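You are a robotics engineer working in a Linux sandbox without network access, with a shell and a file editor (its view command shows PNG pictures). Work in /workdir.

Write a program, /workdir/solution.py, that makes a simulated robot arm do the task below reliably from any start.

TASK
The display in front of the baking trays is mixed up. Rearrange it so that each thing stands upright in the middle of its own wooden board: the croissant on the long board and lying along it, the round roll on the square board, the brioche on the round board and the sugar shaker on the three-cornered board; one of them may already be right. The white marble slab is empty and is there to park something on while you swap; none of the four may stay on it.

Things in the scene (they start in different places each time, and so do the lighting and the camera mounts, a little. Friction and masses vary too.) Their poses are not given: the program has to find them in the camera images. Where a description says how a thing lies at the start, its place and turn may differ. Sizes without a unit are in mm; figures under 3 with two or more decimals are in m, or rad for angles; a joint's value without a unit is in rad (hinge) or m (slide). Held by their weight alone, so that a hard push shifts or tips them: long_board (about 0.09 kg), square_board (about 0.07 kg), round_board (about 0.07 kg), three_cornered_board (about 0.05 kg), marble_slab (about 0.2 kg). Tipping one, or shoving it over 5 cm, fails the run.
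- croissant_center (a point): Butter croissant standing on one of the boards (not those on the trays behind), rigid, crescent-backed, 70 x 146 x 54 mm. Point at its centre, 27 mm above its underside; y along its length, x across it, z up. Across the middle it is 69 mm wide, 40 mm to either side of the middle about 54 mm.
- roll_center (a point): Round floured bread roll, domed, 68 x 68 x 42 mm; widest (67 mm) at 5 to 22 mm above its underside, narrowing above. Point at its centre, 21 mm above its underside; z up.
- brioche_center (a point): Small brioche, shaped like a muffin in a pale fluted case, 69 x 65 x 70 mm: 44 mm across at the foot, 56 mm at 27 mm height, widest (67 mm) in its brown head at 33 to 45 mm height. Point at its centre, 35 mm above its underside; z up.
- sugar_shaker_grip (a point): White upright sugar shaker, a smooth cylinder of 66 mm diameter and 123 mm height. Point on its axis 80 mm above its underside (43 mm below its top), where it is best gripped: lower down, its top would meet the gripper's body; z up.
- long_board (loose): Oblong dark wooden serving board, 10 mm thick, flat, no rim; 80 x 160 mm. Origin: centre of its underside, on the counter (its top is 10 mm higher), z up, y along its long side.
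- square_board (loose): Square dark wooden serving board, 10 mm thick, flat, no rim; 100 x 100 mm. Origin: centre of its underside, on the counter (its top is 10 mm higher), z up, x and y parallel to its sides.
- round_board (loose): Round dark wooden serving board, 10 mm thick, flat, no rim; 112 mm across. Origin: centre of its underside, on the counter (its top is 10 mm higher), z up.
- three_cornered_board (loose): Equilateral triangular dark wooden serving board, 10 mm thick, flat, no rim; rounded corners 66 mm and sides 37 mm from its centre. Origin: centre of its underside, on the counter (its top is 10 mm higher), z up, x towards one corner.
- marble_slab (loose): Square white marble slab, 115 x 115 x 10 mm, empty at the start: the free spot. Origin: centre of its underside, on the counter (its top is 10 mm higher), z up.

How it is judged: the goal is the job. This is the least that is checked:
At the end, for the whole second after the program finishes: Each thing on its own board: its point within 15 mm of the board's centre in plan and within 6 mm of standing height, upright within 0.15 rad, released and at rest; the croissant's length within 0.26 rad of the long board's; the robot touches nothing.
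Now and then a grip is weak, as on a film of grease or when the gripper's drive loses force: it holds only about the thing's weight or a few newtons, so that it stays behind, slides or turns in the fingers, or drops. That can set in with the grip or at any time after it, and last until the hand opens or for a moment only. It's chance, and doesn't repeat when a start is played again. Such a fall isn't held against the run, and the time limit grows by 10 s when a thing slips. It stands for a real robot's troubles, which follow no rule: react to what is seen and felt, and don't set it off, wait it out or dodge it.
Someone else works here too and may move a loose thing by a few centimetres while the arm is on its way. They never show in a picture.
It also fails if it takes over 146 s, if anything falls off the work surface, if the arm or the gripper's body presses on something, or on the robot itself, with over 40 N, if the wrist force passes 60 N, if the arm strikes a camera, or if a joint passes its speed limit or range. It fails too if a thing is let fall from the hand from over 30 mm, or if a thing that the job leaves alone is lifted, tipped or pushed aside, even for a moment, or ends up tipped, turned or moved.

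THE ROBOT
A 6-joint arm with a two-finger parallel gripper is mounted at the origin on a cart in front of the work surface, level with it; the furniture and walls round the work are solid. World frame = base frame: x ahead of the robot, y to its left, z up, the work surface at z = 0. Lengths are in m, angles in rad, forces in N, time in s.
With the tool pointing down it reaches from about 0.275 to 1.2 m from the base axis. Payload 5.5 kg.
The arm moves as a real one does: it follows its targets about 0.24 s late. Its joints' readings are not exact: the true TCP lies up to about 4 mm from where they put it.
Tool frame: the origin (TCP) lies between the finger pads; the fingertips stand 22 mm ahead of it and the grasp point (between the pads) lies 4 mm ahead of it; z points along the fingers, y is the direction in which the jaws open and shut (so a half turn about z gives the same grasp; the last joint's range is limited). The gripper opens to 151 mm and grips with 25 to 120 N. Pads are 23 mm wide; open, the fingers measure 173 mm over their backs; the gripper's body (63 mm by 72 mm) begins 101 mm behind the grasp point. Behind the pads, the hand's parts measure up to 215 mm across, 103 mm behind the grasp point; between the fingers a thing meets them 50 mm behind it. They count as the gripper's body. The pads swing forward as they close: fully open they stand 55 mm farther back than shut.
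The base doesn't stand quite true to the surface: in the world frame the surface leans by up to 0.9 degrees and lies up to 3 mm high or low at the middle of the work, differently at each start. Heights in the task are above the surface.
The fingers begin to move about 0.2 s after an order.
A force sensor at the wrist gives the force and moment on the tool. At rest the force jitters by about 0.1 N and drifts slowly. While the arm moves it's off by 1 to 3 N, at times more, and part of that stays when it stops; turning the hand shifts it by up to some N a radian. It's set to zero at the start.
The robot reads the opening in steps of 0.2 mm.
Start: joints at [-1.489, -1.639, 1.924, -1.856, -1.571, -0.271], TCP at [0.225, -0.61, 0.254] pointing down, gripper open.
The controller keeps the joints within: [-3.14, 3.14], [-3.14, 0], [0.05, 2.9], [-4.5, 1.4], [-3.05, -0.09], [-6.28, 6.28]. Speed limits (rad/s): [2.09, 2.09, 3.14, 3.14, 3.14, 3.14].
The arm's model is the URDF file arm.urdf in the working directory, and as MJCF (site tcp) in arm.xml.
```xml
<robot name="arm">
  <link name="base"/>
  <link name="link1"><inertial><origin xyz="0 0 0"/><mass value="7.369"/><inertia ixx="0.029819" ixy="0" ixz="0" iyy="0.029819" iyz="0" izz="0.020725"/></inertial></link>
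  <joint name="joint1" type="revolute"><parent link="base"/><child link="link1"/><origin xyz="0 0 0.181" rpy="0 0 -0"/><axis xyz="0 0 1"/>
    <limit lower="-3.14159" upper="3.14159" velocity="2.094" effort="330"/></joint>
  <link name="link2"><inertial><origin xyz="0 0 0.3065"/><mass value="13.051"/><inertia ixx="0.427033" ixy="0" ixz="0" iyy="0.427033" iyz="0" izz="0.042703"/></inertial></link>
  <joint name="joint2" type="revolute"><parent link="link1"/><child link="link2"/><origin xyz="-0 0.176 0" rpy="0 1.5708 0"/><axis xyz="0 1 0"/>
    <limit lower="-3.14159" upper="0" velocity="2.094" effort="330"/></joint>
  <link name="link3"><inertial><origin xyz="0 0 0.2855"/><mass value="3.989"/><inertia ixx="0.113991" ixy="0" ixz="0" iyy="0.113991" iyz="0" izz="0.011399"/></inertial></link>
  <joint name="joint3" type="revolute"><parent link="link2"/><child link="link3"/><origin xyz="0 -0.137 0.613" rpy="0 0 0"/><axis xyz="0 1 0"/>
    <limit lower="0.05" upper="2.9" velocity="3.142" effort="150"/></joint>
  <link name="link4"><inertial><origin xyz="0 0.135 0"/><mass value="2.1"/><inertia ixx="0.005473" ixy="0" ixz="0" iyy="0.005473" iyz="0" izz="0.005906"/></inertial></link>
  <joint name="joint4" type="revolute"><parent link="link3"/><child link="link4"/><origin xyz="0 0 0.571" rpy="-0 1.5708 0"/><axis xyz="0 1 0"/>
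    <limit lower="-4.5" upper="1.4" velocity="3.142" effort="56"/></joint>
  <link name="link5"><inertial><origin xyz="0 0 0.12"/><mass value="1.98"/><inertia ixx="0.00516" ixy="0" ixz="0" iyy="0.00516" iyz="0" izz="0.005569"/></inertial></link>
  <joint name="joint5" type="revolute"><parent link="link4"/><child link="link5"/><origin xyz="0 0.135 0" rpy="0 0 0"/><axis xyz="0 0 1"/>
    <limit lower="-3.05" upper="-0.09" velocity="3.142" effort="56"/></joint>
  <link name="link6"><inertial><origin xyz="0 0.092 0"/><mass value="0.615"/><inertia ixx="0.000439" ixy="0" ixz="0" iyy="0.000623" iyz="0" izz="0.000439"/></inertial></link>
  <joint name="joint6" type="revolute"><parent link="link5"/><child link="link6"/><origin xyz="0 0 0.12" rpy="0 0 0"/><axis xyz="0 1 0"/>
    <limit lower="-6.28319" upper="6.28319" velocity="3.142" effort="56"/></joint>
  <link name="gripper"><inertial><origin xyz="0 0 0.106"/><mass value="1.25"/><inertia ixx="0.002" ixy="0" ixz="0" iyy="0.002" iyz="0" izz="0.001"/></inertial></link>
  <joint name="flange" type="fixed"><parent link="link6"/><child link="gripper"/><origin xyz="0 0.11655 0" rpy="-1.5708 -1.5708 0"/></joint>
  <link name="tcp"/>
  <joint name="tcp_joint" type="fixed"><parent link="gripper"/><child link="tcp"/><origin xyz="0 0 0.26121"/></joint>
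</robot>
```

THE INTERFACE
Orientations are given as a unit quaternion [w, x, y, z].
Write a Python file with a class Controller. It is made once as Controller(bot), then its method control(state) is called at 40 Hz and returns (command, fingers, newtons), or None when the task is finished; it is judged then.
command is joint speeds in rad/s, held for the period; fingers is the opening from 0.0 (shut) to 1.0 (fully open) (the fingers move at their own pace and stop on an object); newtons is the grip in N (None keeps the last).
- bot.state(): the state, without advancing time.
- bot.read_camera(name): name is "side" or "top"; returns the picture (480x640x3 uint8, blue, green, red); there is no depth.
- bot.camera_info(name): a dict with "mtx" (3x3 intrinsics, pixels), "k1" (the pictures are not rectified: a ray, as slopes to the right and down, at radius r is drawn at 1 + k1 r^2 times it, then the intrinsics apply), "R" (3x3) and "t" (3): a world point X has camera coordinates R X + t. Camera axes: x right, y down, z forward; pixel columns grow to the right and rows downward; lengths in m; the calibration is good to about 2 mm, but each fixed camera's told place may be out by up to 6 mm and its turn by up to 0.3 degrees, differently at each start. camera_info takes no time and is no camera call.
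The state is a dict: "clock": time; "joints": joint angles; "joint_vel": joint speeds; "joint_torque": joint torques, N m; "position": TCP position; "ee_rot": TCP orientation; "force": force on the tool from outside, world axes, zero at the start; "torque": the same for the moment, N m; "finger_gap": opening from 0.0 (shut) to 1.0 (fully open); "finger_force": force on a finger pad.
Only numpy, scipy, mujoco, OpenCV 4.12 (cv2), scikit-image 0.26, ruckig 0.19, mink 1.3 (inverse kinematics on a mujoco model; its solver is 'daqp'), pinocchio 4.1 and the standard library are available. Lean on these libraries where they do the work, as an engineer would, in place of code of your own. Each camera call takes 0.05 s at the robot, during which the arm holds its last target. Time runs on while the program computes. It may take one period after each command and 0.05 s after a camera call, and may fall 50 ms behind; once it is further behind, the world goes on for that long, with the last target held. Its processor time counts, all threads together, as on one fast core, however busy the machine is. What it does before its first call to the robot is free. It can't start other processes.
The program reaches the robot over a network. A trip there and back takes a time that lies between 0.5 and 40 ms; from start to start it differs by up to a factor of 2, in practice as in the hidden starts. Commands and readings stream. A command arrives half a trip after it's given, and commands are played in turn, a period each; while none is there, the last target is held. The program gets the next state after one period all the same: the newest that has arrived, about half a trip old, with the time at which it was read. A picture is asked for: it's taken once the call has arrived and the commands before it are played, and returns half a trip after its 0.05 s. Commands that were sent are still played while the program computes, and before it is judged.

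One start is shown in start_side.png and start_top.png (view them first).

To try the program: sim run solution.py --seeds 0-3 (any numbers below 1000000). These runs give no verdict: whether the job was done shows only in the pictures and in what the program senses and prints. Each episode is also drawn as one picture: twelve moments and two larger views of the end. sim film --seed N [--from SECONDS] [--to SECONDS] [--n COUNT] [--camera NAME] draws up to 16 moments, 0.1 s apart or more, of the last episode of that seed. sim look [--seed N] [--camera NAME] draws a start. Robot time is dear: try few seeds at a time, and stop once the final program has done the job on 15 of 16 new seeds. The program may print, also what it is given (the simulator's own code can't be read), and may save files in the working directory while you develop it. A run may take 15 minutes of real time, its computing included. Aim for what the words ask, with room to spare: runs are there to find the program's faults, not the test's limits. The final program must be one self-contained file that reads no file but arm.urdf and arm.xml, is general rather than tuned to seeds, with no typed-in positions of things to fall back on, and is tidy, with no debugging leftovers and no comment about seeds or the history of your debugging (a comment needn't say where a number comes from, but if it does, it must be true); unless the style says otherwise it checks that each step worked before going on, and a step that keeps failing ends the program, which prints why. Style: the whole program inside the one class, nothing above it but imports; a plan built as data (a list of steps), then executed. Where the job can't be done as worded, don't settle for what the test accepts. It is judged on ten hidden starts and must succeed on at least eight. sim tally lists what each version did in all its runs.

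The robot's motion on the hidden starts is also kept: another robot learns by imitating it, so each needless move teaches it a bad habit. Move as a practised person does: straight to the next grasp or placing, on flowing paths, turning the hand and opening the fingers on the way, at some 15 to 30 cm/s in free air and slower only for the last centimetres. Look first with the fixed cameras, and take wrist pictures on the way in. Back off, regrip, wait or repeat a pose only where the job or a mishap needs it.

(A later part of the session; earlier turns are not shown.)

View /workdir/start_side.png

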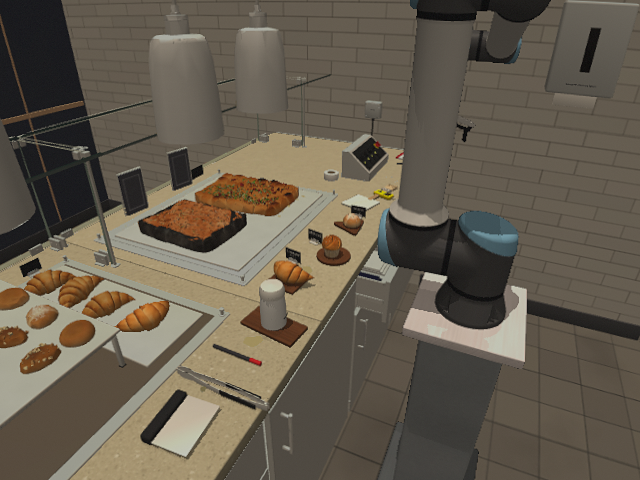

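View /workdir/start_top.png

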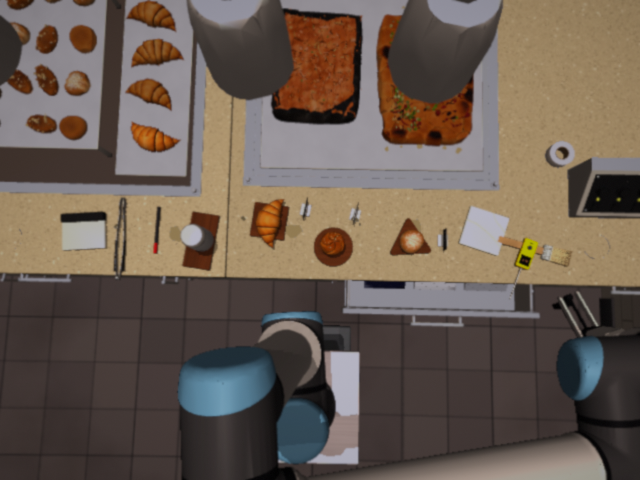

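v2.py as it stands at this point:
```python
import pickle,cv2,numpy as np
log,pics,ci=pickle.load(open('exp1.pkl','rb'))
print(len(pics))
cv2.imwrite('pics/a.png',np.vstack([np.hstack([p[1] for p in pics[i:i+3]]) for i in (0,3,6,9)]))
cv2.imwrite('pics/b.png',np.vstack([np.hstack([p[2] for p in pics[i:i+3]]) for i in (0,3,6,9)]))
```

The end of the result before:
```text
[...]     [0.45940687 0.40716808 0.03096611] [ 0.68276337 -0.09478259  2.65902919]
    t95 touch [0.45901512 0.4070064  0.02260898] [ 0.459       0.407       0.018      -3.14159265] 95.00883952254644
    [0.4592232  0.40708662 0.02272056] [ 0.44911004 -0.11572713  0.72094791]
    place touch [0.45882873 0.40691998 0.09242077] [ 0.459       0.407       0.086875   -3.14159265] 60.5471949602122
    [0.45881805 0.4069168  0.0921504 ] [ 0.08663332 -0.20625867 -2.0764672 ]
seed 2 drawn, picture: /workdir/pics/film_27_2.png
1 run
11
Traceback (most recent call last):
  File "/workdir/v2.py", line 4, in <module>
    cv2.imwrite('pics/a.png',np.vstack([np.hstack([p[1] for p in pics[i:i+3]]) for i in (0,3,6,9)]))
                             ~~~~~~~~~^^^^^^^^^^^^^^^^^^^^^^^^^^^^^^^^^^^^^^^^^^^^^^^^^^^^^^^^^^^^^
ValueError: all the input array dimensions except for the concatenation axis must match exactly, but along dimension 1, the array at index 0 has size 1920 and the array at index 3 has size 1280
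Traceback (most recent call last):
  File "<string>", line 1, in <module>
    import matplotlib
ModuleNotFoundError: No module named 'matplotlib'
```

```bash
cd /workdir; sed -i 's/^print(len(pics))/pics=pics[:3]+pics[4:10]/; s/(0,3,6,9)/(0,3,6)/' v2.py; python3 v2.py
cat > v3.py <<'E'
import pickle,numpy as np
np.set_printoptions(precision=2,suppress=True,linewidth=150)
log,pics,ci=pickle.load(open('exp1.pkl','rb'))
last=None
for i,(st,p,q,f,tag) in enumerate(log):
    if tag in('close','lift','place','rel') and (i%2==0 or tag=='place') or (i<190 and i%6==0):
        print(tag,'%.3f'%st['clock'],p[:3]*1e3,st['position']*1e3,st['force'],'%.1f %.1f'%(st['finger_gap']*151,st['finger_force']))
E
python3 v3.py
```

View /workdir/pics/a.png

View /workdir/pics/b.png

```text
 0.000 [ 224.59 -609.98  254.01] [ 224.59 -609.98  254.01] [0. 0. 0.] 151.0 0.0
 0.150 [ 225.97 -608.17  253.69] [ 224.63 -609.95  254.01] [-0.1  -0.06  0.01] 151.0 0.0
 0.300 [ 232.39 -599.71  252.22] [ 225.37 -608.98  253.83] [-0.41 -0.44 -0.24] 151.0 0.0
 0.450 [ 245.96 -581.84  249.11] [ 229.2  -603.98  252.96] [-0.18 -1.04 -0.44] 151.0 0.0
 0.600 [ 266.96 -554.18  244.29] [ 238.62 -591.8   250.85] [-1.19 -0.61 -0.02] 151.0 0.0
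 0.750 [ 294.29 -518.21  238.02] [ 254.97 -570.77  247.23] [-0.11 -1.55 -0.38] 151.0 0.0
 0.900 [ 325.8  -476.71  230.79] [ 278.14 -541.07  242.11] [ 0.47 -2.25  0.55] 151.0 0.0
 1.050 [ 358.78 -433.28  223.22] [ 306.68 -504.39  235.73] [-0.14 -1.3   0.44] 151.0 0.0
 1.200 [ 390.3  -391.78  215.99] [ 338.23 -463.56  228.57] [-1.4  -0.69 -0.26] 151.0 0.0
 1.350 [ 417.62 -355.8   209.72] [ 369.96 -422.03  221.25] [-1.43 -0.49 -1.9 ] 151.0 0.0
 1.500 [ 438.63 -328.14  204.9 ] [ 399.1  -383.37  214.48] [ 1.31 -0.67 -1.36] 151.0 0.0
 1.650 [ 452.2  -310.27  201.79] [ 423.31 -350.66  208.73] [ 0.19  0.68 -0.32] 151.0 0.0
 1.800 [ 458.62 -301.81  200.32] [ 441.11 -326.27  204.5 ] [ 0.25  0.56 -0.43] 151.0 0.0
 1.950 [ 460.   -300.01  200.  ] [ 452.1  -311.03  201.87] [-0.7   0.61 -0.28] 151.0 0.0
 2.100 [ 460. -300.  200.] [ 457.31 -303.76  200.63] [ 0.32  0.04 -0.49] 151.0 0.0
 2.250 [ 460. -300.  200.] [ 459.17 -301.16  200.2 ] [-0.62 -0.22  0.15] 151.0 0.0
 2.400 [ 460. -300.  200.] [ 459.75 -300.34  200.06] [-0.25 -0.16  0.37] 151.0 0.0
 2.650 [ 460.   -299.85  200.  ] [ 459.97 -300.05  200.01] [-0.06 -0.18 -0.09] 151.0 0.0
 2.800 [ 460.   -296.42  200.  ] [ 459.99 -299.89  200.  ] [-0.17 -0.3  -0.11] 151.0 0.0
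 2.950 [ 460.   -285.37  200.  ] [ 460.   -298.01  200.  ] [-0.17 -0.91 -0.12] 134.5 0.0
 3.100 [ 460.   -264.86  200.  ] [ 460.01 -291.06  199.99] [ 0.23 -0.72 -0.39] 109.8 0.0
 3.250 [ 460.   -235.17  200.  ] [ 460.16 -276.41  200.03] [-0.53 -1.33  0.01] 90.7 0.0
 3.400 [ 460.   -198.22  200.  ] [ 460.41 -252.96  200.11] [ 0.04 -0.94  0.31] 90.7 0.0
 3.550 [ 460.   -157.03  200.  ] [ 460.76 -221.42  200.18] [ 0.85 -0.2   0.04] 90.7 0.0
 3.700 [ 460.   -115.21  200.  ] [ 461.13 -183.95  200.22] [ 0.23 -1.73  0.55] 90.7 0.0
 3.850 [460.   -76.47 200.  ] [ 461.38 -143.63  200.21] [-0.76 -0.23  2.16] 90.7 0.0
 4.000 [460.   -44.08 200.  ] [ 461.42 -103.94  200.15] [ 1.04  1.55 -0.23] 90.7 0.0
 4.150 [460.   -20.39 200.  ] [461.22 -68.29 200.09] [-1.39  0.47  0.23] 90.7 0.0
 4.300 [460.    -6.28 200.  ] [460.87 -39.46 200.05] [ 0.79  0.81 -0.16] 90.7 0.0
 4.450 [460.    -0.67 200.  ] [460.5  -19.13 200.03] [ 0.09  1.4  -0.07] 90.7 0.0
 4.600 [460.     0.01 200.  ] [460.21  -7.44 200.01] [0.25 0.2  0.34] 90.7 0.0
 4.850 [459.99   2.38 200.  ] [460.04  -1.07 200.  ] [ 0.32 -0.04 -0.24] 90.7 0.0
close 21.908 [477. 163.  89.] [476.99 163.    89.3 ] [ 0.11 -0.66  0.14] 95.0 0.0
close 21.958 [477. 163.  89.] [476.99 163.    89.2 ] [ 0.13 -0.75  0.08] 95.0 0.0
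close 22.008 [477. 163.  89.] [477.   163.    89.13] [ 0.26 -0.75  0.15] 95.0 0.0
close 22.058 [477. 163.  89.] [477.   163.    89.09] [ 0.3  -0.75 -0.06] 95.0 0.0
close 22.108 [477. 163.  89.] [477.01 163.    89.07] [ 0.19 -0.63 -0.17] 92.4 0.0
close 22.158 [477. 163.  89.] [477.01 163.    89.04] [ 0.05 -0.75 -0.21] 84.7 0.0
close 22.208 [477. 163.  89.] [477.   163.    89.03] [ 0.28 -0.54 -0.09] 76.6 0.0
close 22.258 [477. 163.  89.] [477.   163.    89.02] [ 0.38 -0.79  0.3 ] 68.7 1.0
close 22.308 [477. 163.  89.] [477.21 163.01  89.17] [-2.9   1.28 27.08] 61.3 31.9
close 22.358 [477. 163.  89.] [477.66 163.01  89.6 ] [-0.74 -0.1   7.7 ] 60.8 41.3
close 22.408 [477. 163.  89.] [477.65 163.01  89.6 ] [-0.64 -0.34  7.93] 60.8 41.3
close 22.458 [477. 163.  89.] [477.65 163.01  89.6 ] [-0.66 -0.24  8.02] 60.8 41.3
close 22.508 [477. 163.  89.] [477.65 163.01  89.6 ] [-0.68 -0.2   8.02] 60.8 41.3
close 22.558 [477. 163.  89.] [477.65 163.01  89.6 ] [-0.63 -0.18  7.9 ] 60.8 41.3
close 22.608 [477. 163.  89.] [477.65 163.01  89.6 ] [-0.71 -0.18  7.93] 60.8 41.3
close 22.658 [477. 163.  89.] [477.65 163.01  89.6 ] [-0.57 -0.17  7.89] 60.8 41.3
close 22.708 [477. 163.  89.] [477.65 163.01  89.6 ] [-0.72 -0.19  7.99] 60.8 41.3
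close 22.758 [477. 163.  89.] [477.65 163.01  89.6 ] [-0.66 -0.25  7.97] 60.8 41.3
close 22.808 [477. 163.  89.] [477.65 163.01  89.6 ] [-0.61 -0.17  7.91] 60.8 41.3
close 22.858 [477. 163.  89.] [477.62 163.01  89.55] [0.76 0.14 4.81] 60.8 42.4
close 22.908 [477. 163.  89.] [477.62 163.02  89.53] [ 0.46 -0.06  5.4 ] 60.8 42.3
close 22.958 [477. 163.  89.] [477.62 163.02  89.53] [ 0.4  -0.    5.39] 60.8 42.3
close 23.008 [477. 163.  89.] [477.62 163.02  89.53] [ 0.52 -0.01  5.48] 60.8 42.3
close 23.058 [477. 163.  89.] [477.62 163.02  89.53] [ 0.48 -0.12  5.62] 60.8 42.3
lift 23.208 [477.   163.    89.07] [477.62 163.02  89.53] [0.55 0.02 5.51] 60.8 42.3
lift 23.258 [477.  163.   89.5] [477.62 163.02  89.53] [ 0.44 -0.02  5.56] 60.8 42.3
lift 23.308 [477.   163.    90.51] [477.62 163.02  89.53] [ 0.79 -0.07  5.05] 60.8 42.3
lift 23.358 [477.   163.    92.21] [477.59 163.01  89.57] [1.39 0.01 2.96] 60.8 42.2
lift 23.408 [477.   163.    94.58] [477.4  163.    89.67] [ 0.85 -0.35  0.1 ] 60.5 42.4
lift 23.458 [477.   163.    97.53] [477.02 163.    89.9 ] [-0.15 -0.49 -2.44] 60.5 43.0
lift 23.508 [477.  163.  100.9] [476.78 163.    90.59] [-0.33 -0.67 -2.23] 60.5 43.0
lift 23.558 [477.  163.  104.5] [476.71 163.    91.89] [ 0.48 -0.34 -2.59] 60.5 43.0
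lift 23.608 [477.  163.  108.1] [476.7  163.    93.71] [ 0.61 -0.05 -2.45] 60.5 43.0
lift 23.658 [477.   163.   111.47] [476.72 163.    96.  ] [ 0.36 -0.28 -2.94] 60.5 43.0
lift 23.708 [477.   163.   114.42] [476.75 163.    98.67] [ 0.23 -0.1  -2.46] 60.5 43.0
lift 23.758 [477.   163.   116.79] [476.79 163.   101.6 ] [ 0.13  0.25 -2.18] 60.5 43.0
lift 23.808 [477.   163.   118.49] [476.84 163.   104.63] [-0.22 -0.89 -1.52] 60.5 43.0
lift 23.858 [477.  163.  119.5] [476.88 163.01 107.61] [ 0.68 -0.45 -1.61] 60.5 43.0
lift 23.908 [477.   163.   119.93] [476.92 163.01 110.37] [-0.53 -0.29 -1.68] 60.5 43.0
lift 23.958 [477. 163. 120.] [476.95 163.01 112.79] [-0.27 -0.5  -1.99] 60.5 43.0
lift 24.008 [477. 163. 120.] [476.96 163.01 114.77] [ 0.04 -0.56 -2.47] 60.5 43.0
lift 24.058 [477. 163. 120.] [476.96 163.01 116.29] [ 0.01 -0.38 -1.81] 60.5 43.0
lift 24.108 [477. 163. 120.] [476.94 163.01 117.4 ] [ 0.37  0.01 -1.77] 60.5 43.0
lift 24.158 [477. 163. 120.] [476.91 163.01 118.17] [ 0.22 -0.16 -2.07] 60.5 43.0
lift 24.208 [477. 163. 120.] [476.89 163.01 118.7 ] [ 0.33 -0.3  -1.84] 60.5 43.0
lift 24.258 [477. 163. 120.] [476.86 163.01 119.06] [ 0.27 -0.28 -2.3 ] 60.5 43.0
lift 24.308 [477. 163. 120.] [476.86 163.01 119.31] [ 0.08 -0.46 -2.39] 60.5 43.0
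lift 24.358 [477. 163. 120.] [476.85 163.01 119.48] [ 0.05 -0.31 -2.21] 60.5 43.0
lift 24.408 [477. 163. 120.] [476.82 163.01 119.58] [ 0.07 -0.49 -2.17] 60.5 43.0
lift 24.458 [477. 163. 120.] [476.82 163.01 119.66] [ 0.24 -0.36 -2.1 ] 60.5 43.0
lift 24.508 [476.99 163.09 120.  ] [476.81 163.01 119.71] [ 0.17 -0.46 -2.28] 60.5 43.0
lift 24.558 [476.95 163.65 120.  ] [476.81 163.01 119.74] [ 0.27 -0.43 -2.11] 60.5 43.0
lift 24.608 [476.85 165.09 120.  ] [476.8  163.04 119.76] [ 0.16 -0.47 -2.29] 60.5 43.0
lift 24.658 [476.65 167.69 120.  ] [476.78 163.17 119.78] [ 0.22 -0.72 -2.09] 60.5 43.0
lift 24.708 [476.36 171.66 120.  ] [476.77 163.48 119.78] [-0.23 -1.17 -2.33] 60.5 43.0
lift 24.758 [475.96 177.13 120.  ] [476.72 164.23 119.79] [-0.05 -0.73 -2.59] 60.5 43.0
lift 24.808 [475.44 184.16 120.  ] [476.63 165.63 119.8 ] [-0.05 -0.8  -2.49] 60.5 43.0
lift 24.858 [474.81 192.74 120.  ] [476.48 167.9  119.8 ] [ 0.04 -1.25 -2.03] 60.5 43.0
lift 24.908 [474.06 202.79 120.  ] [476.27 171.21 119.81] [-0.04 -0.57 -2.34] 60.5 43.0
lift 24.958 [473.22 214.21 120.  ] [475.99 175.71 119.82] [ 0.39 -0.18 -2.81] 60.5 43.0
lift 25.008 [472.29 226.83 120.  ] [475.63 181.51 119.77] [-0.21  0.19 -2.7 ] 60.5 43.0
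lift 25.058 [471.29 240.46 120.  ] [475.21 188.63 119.81] [-0.81 -1.1  -2.65] 60.5 43.0
lift 25.108 [470.22 254.86 120.  ] [474.72 197.08 119.85] [-0.4  -1.9  -3.42] 60.5 43.0
lift 25.158 [469.12 269.8  120.  ] [474.15 206.8  119.88] [ 0.1  -0.15 -2.59] 60.5 43.0
lift 25.208 [468. 285. 120.] [473.51 217.71 119.92] [ 0.49 -0.68 -2.84] 60.5 43.0
lift 25.258 [466.88 300.2  120.  ] [472.81 229.66 119.95] [ 0.7  -1.78 -4.11] 60.5 43.0
lift 25.308 [465.78 315.14 120.  ] [472.04 242.48 120.  ] [ 0.16 -0.42 -3.96] 60.5 43.0
lift 25.358 [464.71 329.54 120.  ] [471.2  255.99 120.04] [-1.63 -1.57 -2.66] 60.5 43.0
lift 25.408 [463.71 343.17 120.  ] [470.31 269.96 120.09] [-0.48  0.65 -2.69] 60.5 43.0
lift 25.458 [462.78 355.79 120.  ] [469.36 284.17 120.13] [-1.26 -0.55 -2.61] 60.5 43.0
lift 25.508 [461.94 367.21 120.  ] [468.37 298.39 120.16] [-0.71 -0.54 -1.19] 60.5 43.0
lift 25.558 [461.19 377.26 120.  ] [467.36 312.37 120.19] [-0.03 -0.54 -1.43] 60.5 43.0
lift 25.608 [460.56 385.84 120.  ] [466.33 325.87 120.2 ] [-0.09  0.76 -2.05] 60.5 43.0
lift 25.658 [460.04 392.87 120.  ] [465.31 338.69 120.19] [ 0.16  0.38 -1.26] 60.5 43.0
lift 25.708 [459.64 398.34 120.  ] [464.31 350.61 120.17] [-0.49  0.3  -1.11] 60.5 43.0
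lift 25.758 [459.35 402.31 120.  ] [463.37 361.47 120.14] [ 1.72 -0.48 -1.84] 60.5 43.0
lift 25.808 [459.15 404.91 120.  ] [462.49 371.11 120.1 ] [-0.35  1.13 -2.01] 60.5 43.0
lift 25.858 [459.05 406.35 120.  ] [461.7  379.44 120.05] [-0.02  0.17 -2.62] 60.5 43.0
lift 25.908 [459.01 406.91 120.  ] [461.02 386.41 120.  ] [ 0.27  0.06 -3.16] 60.5 43.0
lift 25.958 [459. 407. 120.] [460.45 392.04 120.03] [-0.15  0.22 -1.82] 60.5 43.0
lift 26.108 [459.   407.   119.92] [459.38 401.9  119.85] [-0.14 -0.43 -2.05] 60.5 43.0
lift 26.158 [459.   407.   119.47] [459.2  403.51 119.83] [-0.34 -0.17 -2.62] 60.5 43.0
lift 26.208 [459.   407.   118.45] [459.07 404.62 119.8 ] [-0.3  -0.02 -2.09] 60.5 43.0
lift 26.258 [459.   407.   116.85] [459.   405.38 119.72] [-0.51 -0.46 -2.25] 60.5 43.0
lift 26.308 [459.  407.  114.8] [458.96 405.9  119.48] [-0.51 -0.53 -2.52] 60.5 43.0
lift 26.358 [459.  407.  112.5] [458.95 406.25 118.99] [-0.21 -0.2  -2.36] 60.5 43.0
lift 26.408 [459.  407.  110.2] [458.94 406.49 118.15] [-0.12 -0.27 -1.96] 60.5 43.0
lift 26.458 [459.   407.   108.15] [458.93 406.65 116.95] [ 0.08 -0.67 -2.16] 60.5 43.0
lift 26.508 [459.   407.   106.55] [458.92 406.75 115.44] [-0.14 -0.46 -2.24] 60.5 43.0
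lift 26.558 [459.   407.   105.53] [458.9  406.81 113.72] [-0.18 -0.77 -2.4 ] 60.5 43.0
lift 26.608 [459.   407.   105.08] [458.87 406.85 111.93] [ 0.18 -0.09 -2.46] 60.5 43.0
lift 26.658 [459. 407. 105.] [458.83 406.86 110.23] [ 0.11  0.05 -2.14] 60.5 43.0
place 26.683 [459.   407.   104.38] [458.82 406.86 109.46] [-0.06 -0.26 -2.43] 60.5 43.0
place 26.708 [459.   407.   103.75] [458.8  406.86 108.75] [-0.   -0.49 -2.85] 60.5 43.0
place 26.733 [459.   407.   103.12] [458.79 406.87 108.13] [-0.21 -0.41 -2.68] 60.5 43.0
place 26.758 [459.  407.  102.5] [458.78 406.87 107.56] [ 0.02 -0.76 -2.38] 60.5 43.0
place 26.783 [459.   407.   101.88] [458.79 406.88 107.04] [-0.08 -0.57 -1.63] 60.5 43.0
place 26.808 [459.   407.   101.25] [458.8  406.89 106.54] [-0.63 -0.75 -1.53] 60.5 43.0
place 26.833 [459.   407.   100.62] [458.81 406.9  106.04] [-0.19 -0.29 -1.79] 60.5 43.0
place 26.858 [459. 407. 100.] [458.82 406.9  105.53] [-0.36 -0.58 -1.96] 60.5 43.0
place 26.883 [459.   407.    99.37] [458.83 406.91 105.01] [-0.12 -0.76 -2.25] 60.5 43.0
place 26.908 [459.   407.    98.75] [458.83 406.91 104.47] [-0.26 -0.38 -2.23] 60.5 43.0
place 26.933 [459.   407.    98.12] [458.83 406.92 103.92] [-0.52 -0.3  -2.5 ] 60.5 43.0
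place 26.958 [459.  407.   97.5] [458.83 406.92 103.36] [-0.49 -0.44 -2.57] 60.5 43.0
place 26.983 [459.   407.    96.87] [458.83 406.92 102.79] [-0.69 -0.08 -2.78] 60.5 43.0
place 27.008 [459.   407.    96.25] [458.83 406.92 102.21] [-0.44  0.14 -2.58] 60.5 43.0
place 27.033 [459.   407.    95.62] [458.83 406.92 101.63] [-0.32 -0.21 -2.27] 60.5 43.0
place 27.058 [459. 407.  95.] [458.83 406.92 101.03] [-0.04  0.03 -2.27] 60.5 43.0
place 27.083 [459.   407.    94.37] [458.83 406.92 100.43] [-0.21  0.36 -2.74] 60.5 43.0
place 27.108 [459.   407.    93.75] [458.83 406.92  99.83] [-0.23 -0.13 -2.55] 60.5 43.0
place 27.133 [459.   407.    93.12] [458.83 406.92  99.22] [-0.01 -0.16 -2.71] 60.5 43.0
place 27.158 [459.  407.   92.5] [458.83 406.92  98.61] [ 0.39 -0.13 -2.23] 60.5 43.0
place 27.183 [459.   407.    91.87] [458.83 406.92  98.  ] [-0.07 -0.21 -2.42] 60.5 43.0
place 27.208 [459.   407.    91.25] [458.83 406.92  97.39] [ 0.54 -0.28 -2.66] 60.5 43.0
place 27.233 [459.   407.    90.62] [458.83 406.92  96.77] [ 0.29 -0.69 -2.8 ] 60.5 43.0
place 27.258 [459. 407.  90.] [458.83 406.92  96.15] [-0.3   0.05 -2.33] 60.5 43.0
place 27.283 [459.   407.    89.37] [458.83 406.92  95.53] [ 0.08 -0.11 -2.74] 60.5 43.0
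place 27.308 [459.   407.    88.75] [458.83 406.92  94.91] [-0.31 -0.05 -2.2 ] 60.5 43.0
place 27.333 [459.   407.    88.12] [458.83 406.92  94.29] [-0.56 -0.22 -2.31] 60.5 43.0
place 27.358 [459.  407.   87.5] [458.83 406.92  93.67] [-0.43  0.34 -2.7 ] 60.5 43.0
place 27.383 [459.   407.    86.87] [458.83 406.92  93.04] [-0.63  0.2  -2.55] 60.5 43.0
place 27.408 [459.   407.    92.42] [458.83 406.92  92.42] [-2.38 -1.27  4.9 ] 60.5 43.7
place 27.433 [459.   407.    92.42] [458.96 407.    91.96] [-2.63 -1.22  8.91] 60.5 42.9
place 27.458 [459.   407.    92.42] [459.18 407.1   91.59] [-1.8  -1.34  8.36] 60.5 42.2
place 27.483 [459.   407.    92.42] [459.29 407.15  91.27] [-1.53 -1.52  8.  ] 60.5 41.4
place 27.508 [459.   407.    92.42] [459.31 407.16  91.13] [-1.97 -1.13  8.64] 60.5 41.0
place 27.533 [459.   407.    92.42] [459.32 407.16  91.16] [-1.43 -1.2   6.33] 60.5 41.3
place 27.558 [459.   407.    92.42] [459.3  407.15  91.22] [-0.05 -0.73  2.3 ] 60.5 42.0
place 27.583 [459.   407.    92.42] [459.26 407.13  91.29] [ 0.34 -0.42 -0.16] 60.5 42.5
place 27.608 [459.   407.    92.42] [459.16 407.08  91.33] [-0.14 -0.74 -1.18] 60.5 42.7
place 27.633 [459.   407.    92.42] [459.05 407.02  91.38] [-0.15 -0.66 -2.11] 60.5 42.8
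place 27.658 [459.   407.    92.42] [458.95 406.98  91.43] [-0.19 -0.54 -1.98] 60.5 42.9
place 27.683 [459.   407.    92.42] [458.89 406.95  91.5 ] [ 0.07 -0.31 -2.13] 60.5 43.0
place 27.708 [459.   407.    92.42] [458.85 406.93  91.58] [ 0.06 -0.22 -2.  ] 60.5 43.1
place 27.733 [459.   407.    92.42] [458.84 406.93  91.67] [-0.02  0.1  -2.06] 60.5 43.1
place 27.758 [459.   407.    92.42] [458.83 406.92  91.76] [-0.   -0.04 -2.02] 60.5 43.1
place 27.783 [459.   407.    92.42] [458.83 406.92  91.83] [ 0.1  -0.34 -1.93] 60.5 43.1
place 27.808 [459.   407.    92.42] [458.83 406.92  91.9 ] [ 0.05 -0.52 -2.08] 60.5 43.1
place 27.833 [459.   407.    92.42] [458.83 406.92  91.95] [-0.18 -0.4  -2.06] 60.5 43.1
place 27.858 [459.   407.    92.42] [458.83 406.92  92.  ] [-0.   -0.2  -2.15] 60.5 43.1
place 27.883 [459.   407.    92.42] [458.82 406.92  92.04] [-0.17 -0.4  -2.  ] 60.5 43.1
place 27.908 [459.   407.    92.42] [458.82 406.92  92.07] [-0.12 -0.26 -1.77] 60.5 43.1
place 27.933 [459.   407.    92.42] [458.82 406.92  92.1 ] [-0.16 -0.16 -2.2 ] 60.5 43.1
place 27.958 [459.   407.    92.42] [458.82 406.92  92.12] [ 0.05 -0.17 -2.2 ] 60.5 43.1
place 27.983 [459.   407.    92.42] [458.82 406.92  92.14] [ 0.07 -0.2  -2.17] 60.5 43.1
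rel 28.008 [459.   407.    92.42] [458.82 406.92  92.15] [ 0.09 -0.21 -2.08] 60.5 43.1
rel 28.058 [459.   407.    92.42] [458.82 406.92  92.18] [-0.05 -0.26 -2.17] 60.5 43.1
rel 28.108 [459.   407.    92.42] [458.82 406.92  92.19] [-0.03 -0.19 -2.01] 60.5 43.1
rel 28.158 [459.   407.    92.42] [458.82 406.92  92.2 ] [-0.02 -0.29 -2.29] 60.5 43.1
rel 28.208 [459.   407.    92.42] [458.82 406.92  92.21] [ 0.08 -0.25 -2.13] 60.5 43.1
rel 28.258 [459.   407.    92.42] [458.87 406.94  92.26] [ 0.17 -0.35  0.4 ] 67.0 0.0
rel 28.308 [459.   407.    92.42] [458.97 406.98  92.37] [-0.14 -0.38  0.37] 74.9 0.0
rel 28.358 [459.   407.    92.42] [459.  407.   92.4] [-0.06 -0.31  0.34] 82.8 0.0
rel 28.408 [459.   407.    92.42] [459.   407.    92.41] [-0.01 -0.31  0.47] 90.9 0.0
rel 28.458 [459.   407.    92.42] [459.01 407.    92.42] [ 0.14 -0.32  0.15] 93.6 0.0
rel 28.508 [459.   407.    92.42] [459.01 407.    92.42] [ 0.09 -0.47  0.01] 93.6 0.0
rel 28.558 [459.   407.    92.42] [459.01 407.    92.42] [ 0.11 -0.26  0.19] 93.6 0.0
rel 28.608 [459.   407.    92.42] [459.   407.    92.42] [ 0.13 -0.3   0.13] 93.6 0.0
rel 28.658 [459.   407.    92.42] [459.01 407.    92.42] [ 0.19 -0.46  0.11] 93.6 0.0
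rel 28.708 [459.   407.    92.42] [459.   407.    92.42] [ 0.08 -0.53  0.17] 93.6 0.0
rel 28.758 [459.   407.    92.42] [459.   407.    92.42] [ 0.11 -0.2   0.1 ] 93.6 0.0
rel 28.808 [459.   407.    92.44] [459.01 407.    92.42] [ 0.24 -0.38  0.15] 93.6 0.0
rel 28.858 [459.   407.    92.83] [459.   407.    92.42] [ 0.19 -0.37  0.11] 93.6 0.0
rel 28.908 [459.   407.    94.15] [459.   407.    92.43] [ 0.06 -0.28  0.19] 93.6 0.0
rel 28.958 [459.   407.    96.78] [458.99 406.99  92.48] [ 0.02 -0.38  0.05] 93.6 0.0
rel 29.008 [459.   407.   100.91] [458.95 406.97  92.72] [ 0.26 -0.37 -0.24] 93.6 0.0
rel 29.058 [459.   407.   106.58] [458.91 406.95  93.39] [ 0.19 -0.82 -0.42] 93.6 0.0
rel 29.108 [459.   407.   113.69] [458.88 406.93  94.73] [ 0.39 -0.78 -0.84] 93.6 0.0
rel 29.158 [459.   407.   122.03] [458.85 406.91  96.98] [-0.05 -0.24 -0.65] 93.6 0.0
rel 29.208 [459.   407.   131.31] [458.83 406.91 100.31] [-0.71 -1.55 -0.15] 93.6 0.0
rel 29.258 [459.   407.   141.18] [458.86 406.92 104.81] [ 0.09 -0.67 -0.28] 93.6 0.0
rel 29.308 [459.   407.   151.24] [458.92 406.95 110.48] [-0.31 -0.26 -1.38] 93.6 0.0
rel 29.358 [459.   407.   161.11] [459.01 406.99 117.24] [ 0.89 -0.5  -0.  ] 93.6 0.0
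rel 29.408 [459.   407.   170.39] [459.13 407.05 124.92] [-0.07 -0.47 -0.63] 93.6 0.0
rel 29.458 [459.   407.   178.73] [459.26 407.11 133.3 ] [ 0.9  -0.57 -0.15] 93.6 0.0
rel 29.508 [459.   407.   185.84] [459.38 407.17 142.08] [1.05 0.46 0.64] 93.6 0.0
rel 29.558 [459.   407.   191.51] [459.49 407.23 150.97] [0.71 0.64 0.91] 93.6 0.0
rel 29.608 [459.   407.   195.64] [459.57 407.27 159.64] [ 0.18 -0.71  0.55] 93.6 0.0
rel 29.658 [459.   407.   198.27] [459.61 407.29 167.78] [-0.98  0.14  1.  ] 93.6 0.0
rel 29.708 [459.  407.  199.6] [459.62 407.3  175.11] [-1.26  0.14  1.4 ] 93.6 0.0
rel 29.758 [459.   407.   199.98] [459.6  407.29 181.44] [-1.35  0.26  0.61] 93.6 0.0
rel 29.808 [459.   406.98 200.  ] [459.55 407.27 186.61] [-0.4  -0.49  0.55] 93.6 0.0
rel 29.958 [459.   406.54 200.  ] [459.31 407.16 195.62] [-0.54 -1.04  0.41] 93.6 0.0
rel 30.008 [459.   405.01 200.  ] [459.24 407.1  197.04] [-0.34 -0.53  0.31] 93.6 0.0
rel 30.058 [459.  401.9 200. ] [459.22 406.95 198.02] [ 0.09 -0.19  0.17] 93.6 0.0
rel 30.108 [459.  396.9 200. ] [459.15 406.64 198.67] [ 0.01 -0.04 -0.  ] 93.6 0.0
rel 30.158 [459.   389.87 200.  ] [459.1  405.81 199.11] [-0.49  0.4   0.32] 93.6 0.0
rel 30.208 [459.   380.77 200.  ] [459.08 404.15 199.42] [-0.6   1.37 -0.15] 93.6 0.0
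rel 30.258 [459.   369.74 200.  ] [459.08 401.35 199.62] [0.06 0.61 0.04] 93.6 0.0
rel 30.308 [459.   356.97 200.  ] [459.11 397.15 199.76] [ 0.13  0.48 -0.24] 93.6 0.0
rel 30.358 [459.   342.78 200.  ] [459.17 391.37 199.88] [-0.11  0.41  0.43] 93.6 0.0
rel 30.408 [459.   327.51 200.  ] [459.21 383.87 199.9 ] [-0.04  1.28 -0.61] 93.6 0.0
rel 30.458 [459.   311.58 200.  ] [459.4  374.74 200.05] [-0.48  0.33 -0.62] 93.6 0.0
rel 30.508 [459.   295.42 200.  ] [459.6  364.01 200.17] [0.1  0.89 0.03] 93.6 0.0
rel 30.558 [459.   279.49 200.  ] [459.81 351.86 200.27] [ 0.39  0.26 -0.61] 93.6 0.0
rel 30.608 [459.   264.22 200.  ] [460.03 338.56 200.36] [-0.11  0.89 -0.24] 93.6 0.0
rel 30.658 [459.   250.03 200.  ] [460.23 324.41 200.44] [-1.72 -0.1   0.23] 93.6 0.0
rel 30.708 [459.   237.26 200.  ] [460.4  309.78 200.5 ] [-2.33 -1.09  0.14] 93.6 0.0
rel 30.758 [459.   226.23 200.  ] [460.52 295.04 200.53] [ 0.22 -0.05 -0.07] 93.6 0.0
rel 30.808 [459.   217.13 200.  ] [460.57 280.58 200.53] [ 0.14 -1.44  0.81] 93.6 0.0
rel 30.858 [459.  210.1 200. ] [460.56 266.77 200.51] [-0.72 -1.79  0.71] 93.6 0.0
rel 30.908 [459.  205.1 200. ] [460.47 253.95 200.47] [ 0.37 -2.34 -0.26] 93.6 0.0
rel 30.958 [459.   201.99 200.  ] [460.33 242.41 200.41] [-1.21 -2.35  1.02] 93.6 0.0
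rel 31.008 [459.   200.46 200.  ] [460.23 232.37 200.43] [-0.14 -2.35  0.56] 93.6 0.0
rel 31.058 [459.   200.02 200.  ] [459.99 223.96 200.31] [ 0.19 -1.28 -0.34] 93.6 0.0
rel 31.108 [459. 200. 200.] [459.77 217.23 200.23] [-0.35 -2.72 -0.2 ] 93.6 0.0
rel 31.158 [459. 200. 200.] [459.59 212.1  200.17] [ 0.3  -1.44 -0.17] 93.6 0.0
rel 31.208 [459. 200. 200.] [459.44 208.35 200.13] [ 0.37 -1.62  0.3 ] 93.6 0.0
rel 31.258 [459. 200. 200.] [459.32 205.7  200.1 ] [ 0.41 -0.83 -0.46] 93.6 0.0
rel 31.308 [459. 200. 200.] [459.26 203.86 200.08] [ 0.18 -1.33  0.47] 93.6 0.0
rel 31.358 [459. 200. 200.] [459.17 202.6  200.05] [ 0.08 -0.87 -0.06] 93.6 0.0
```

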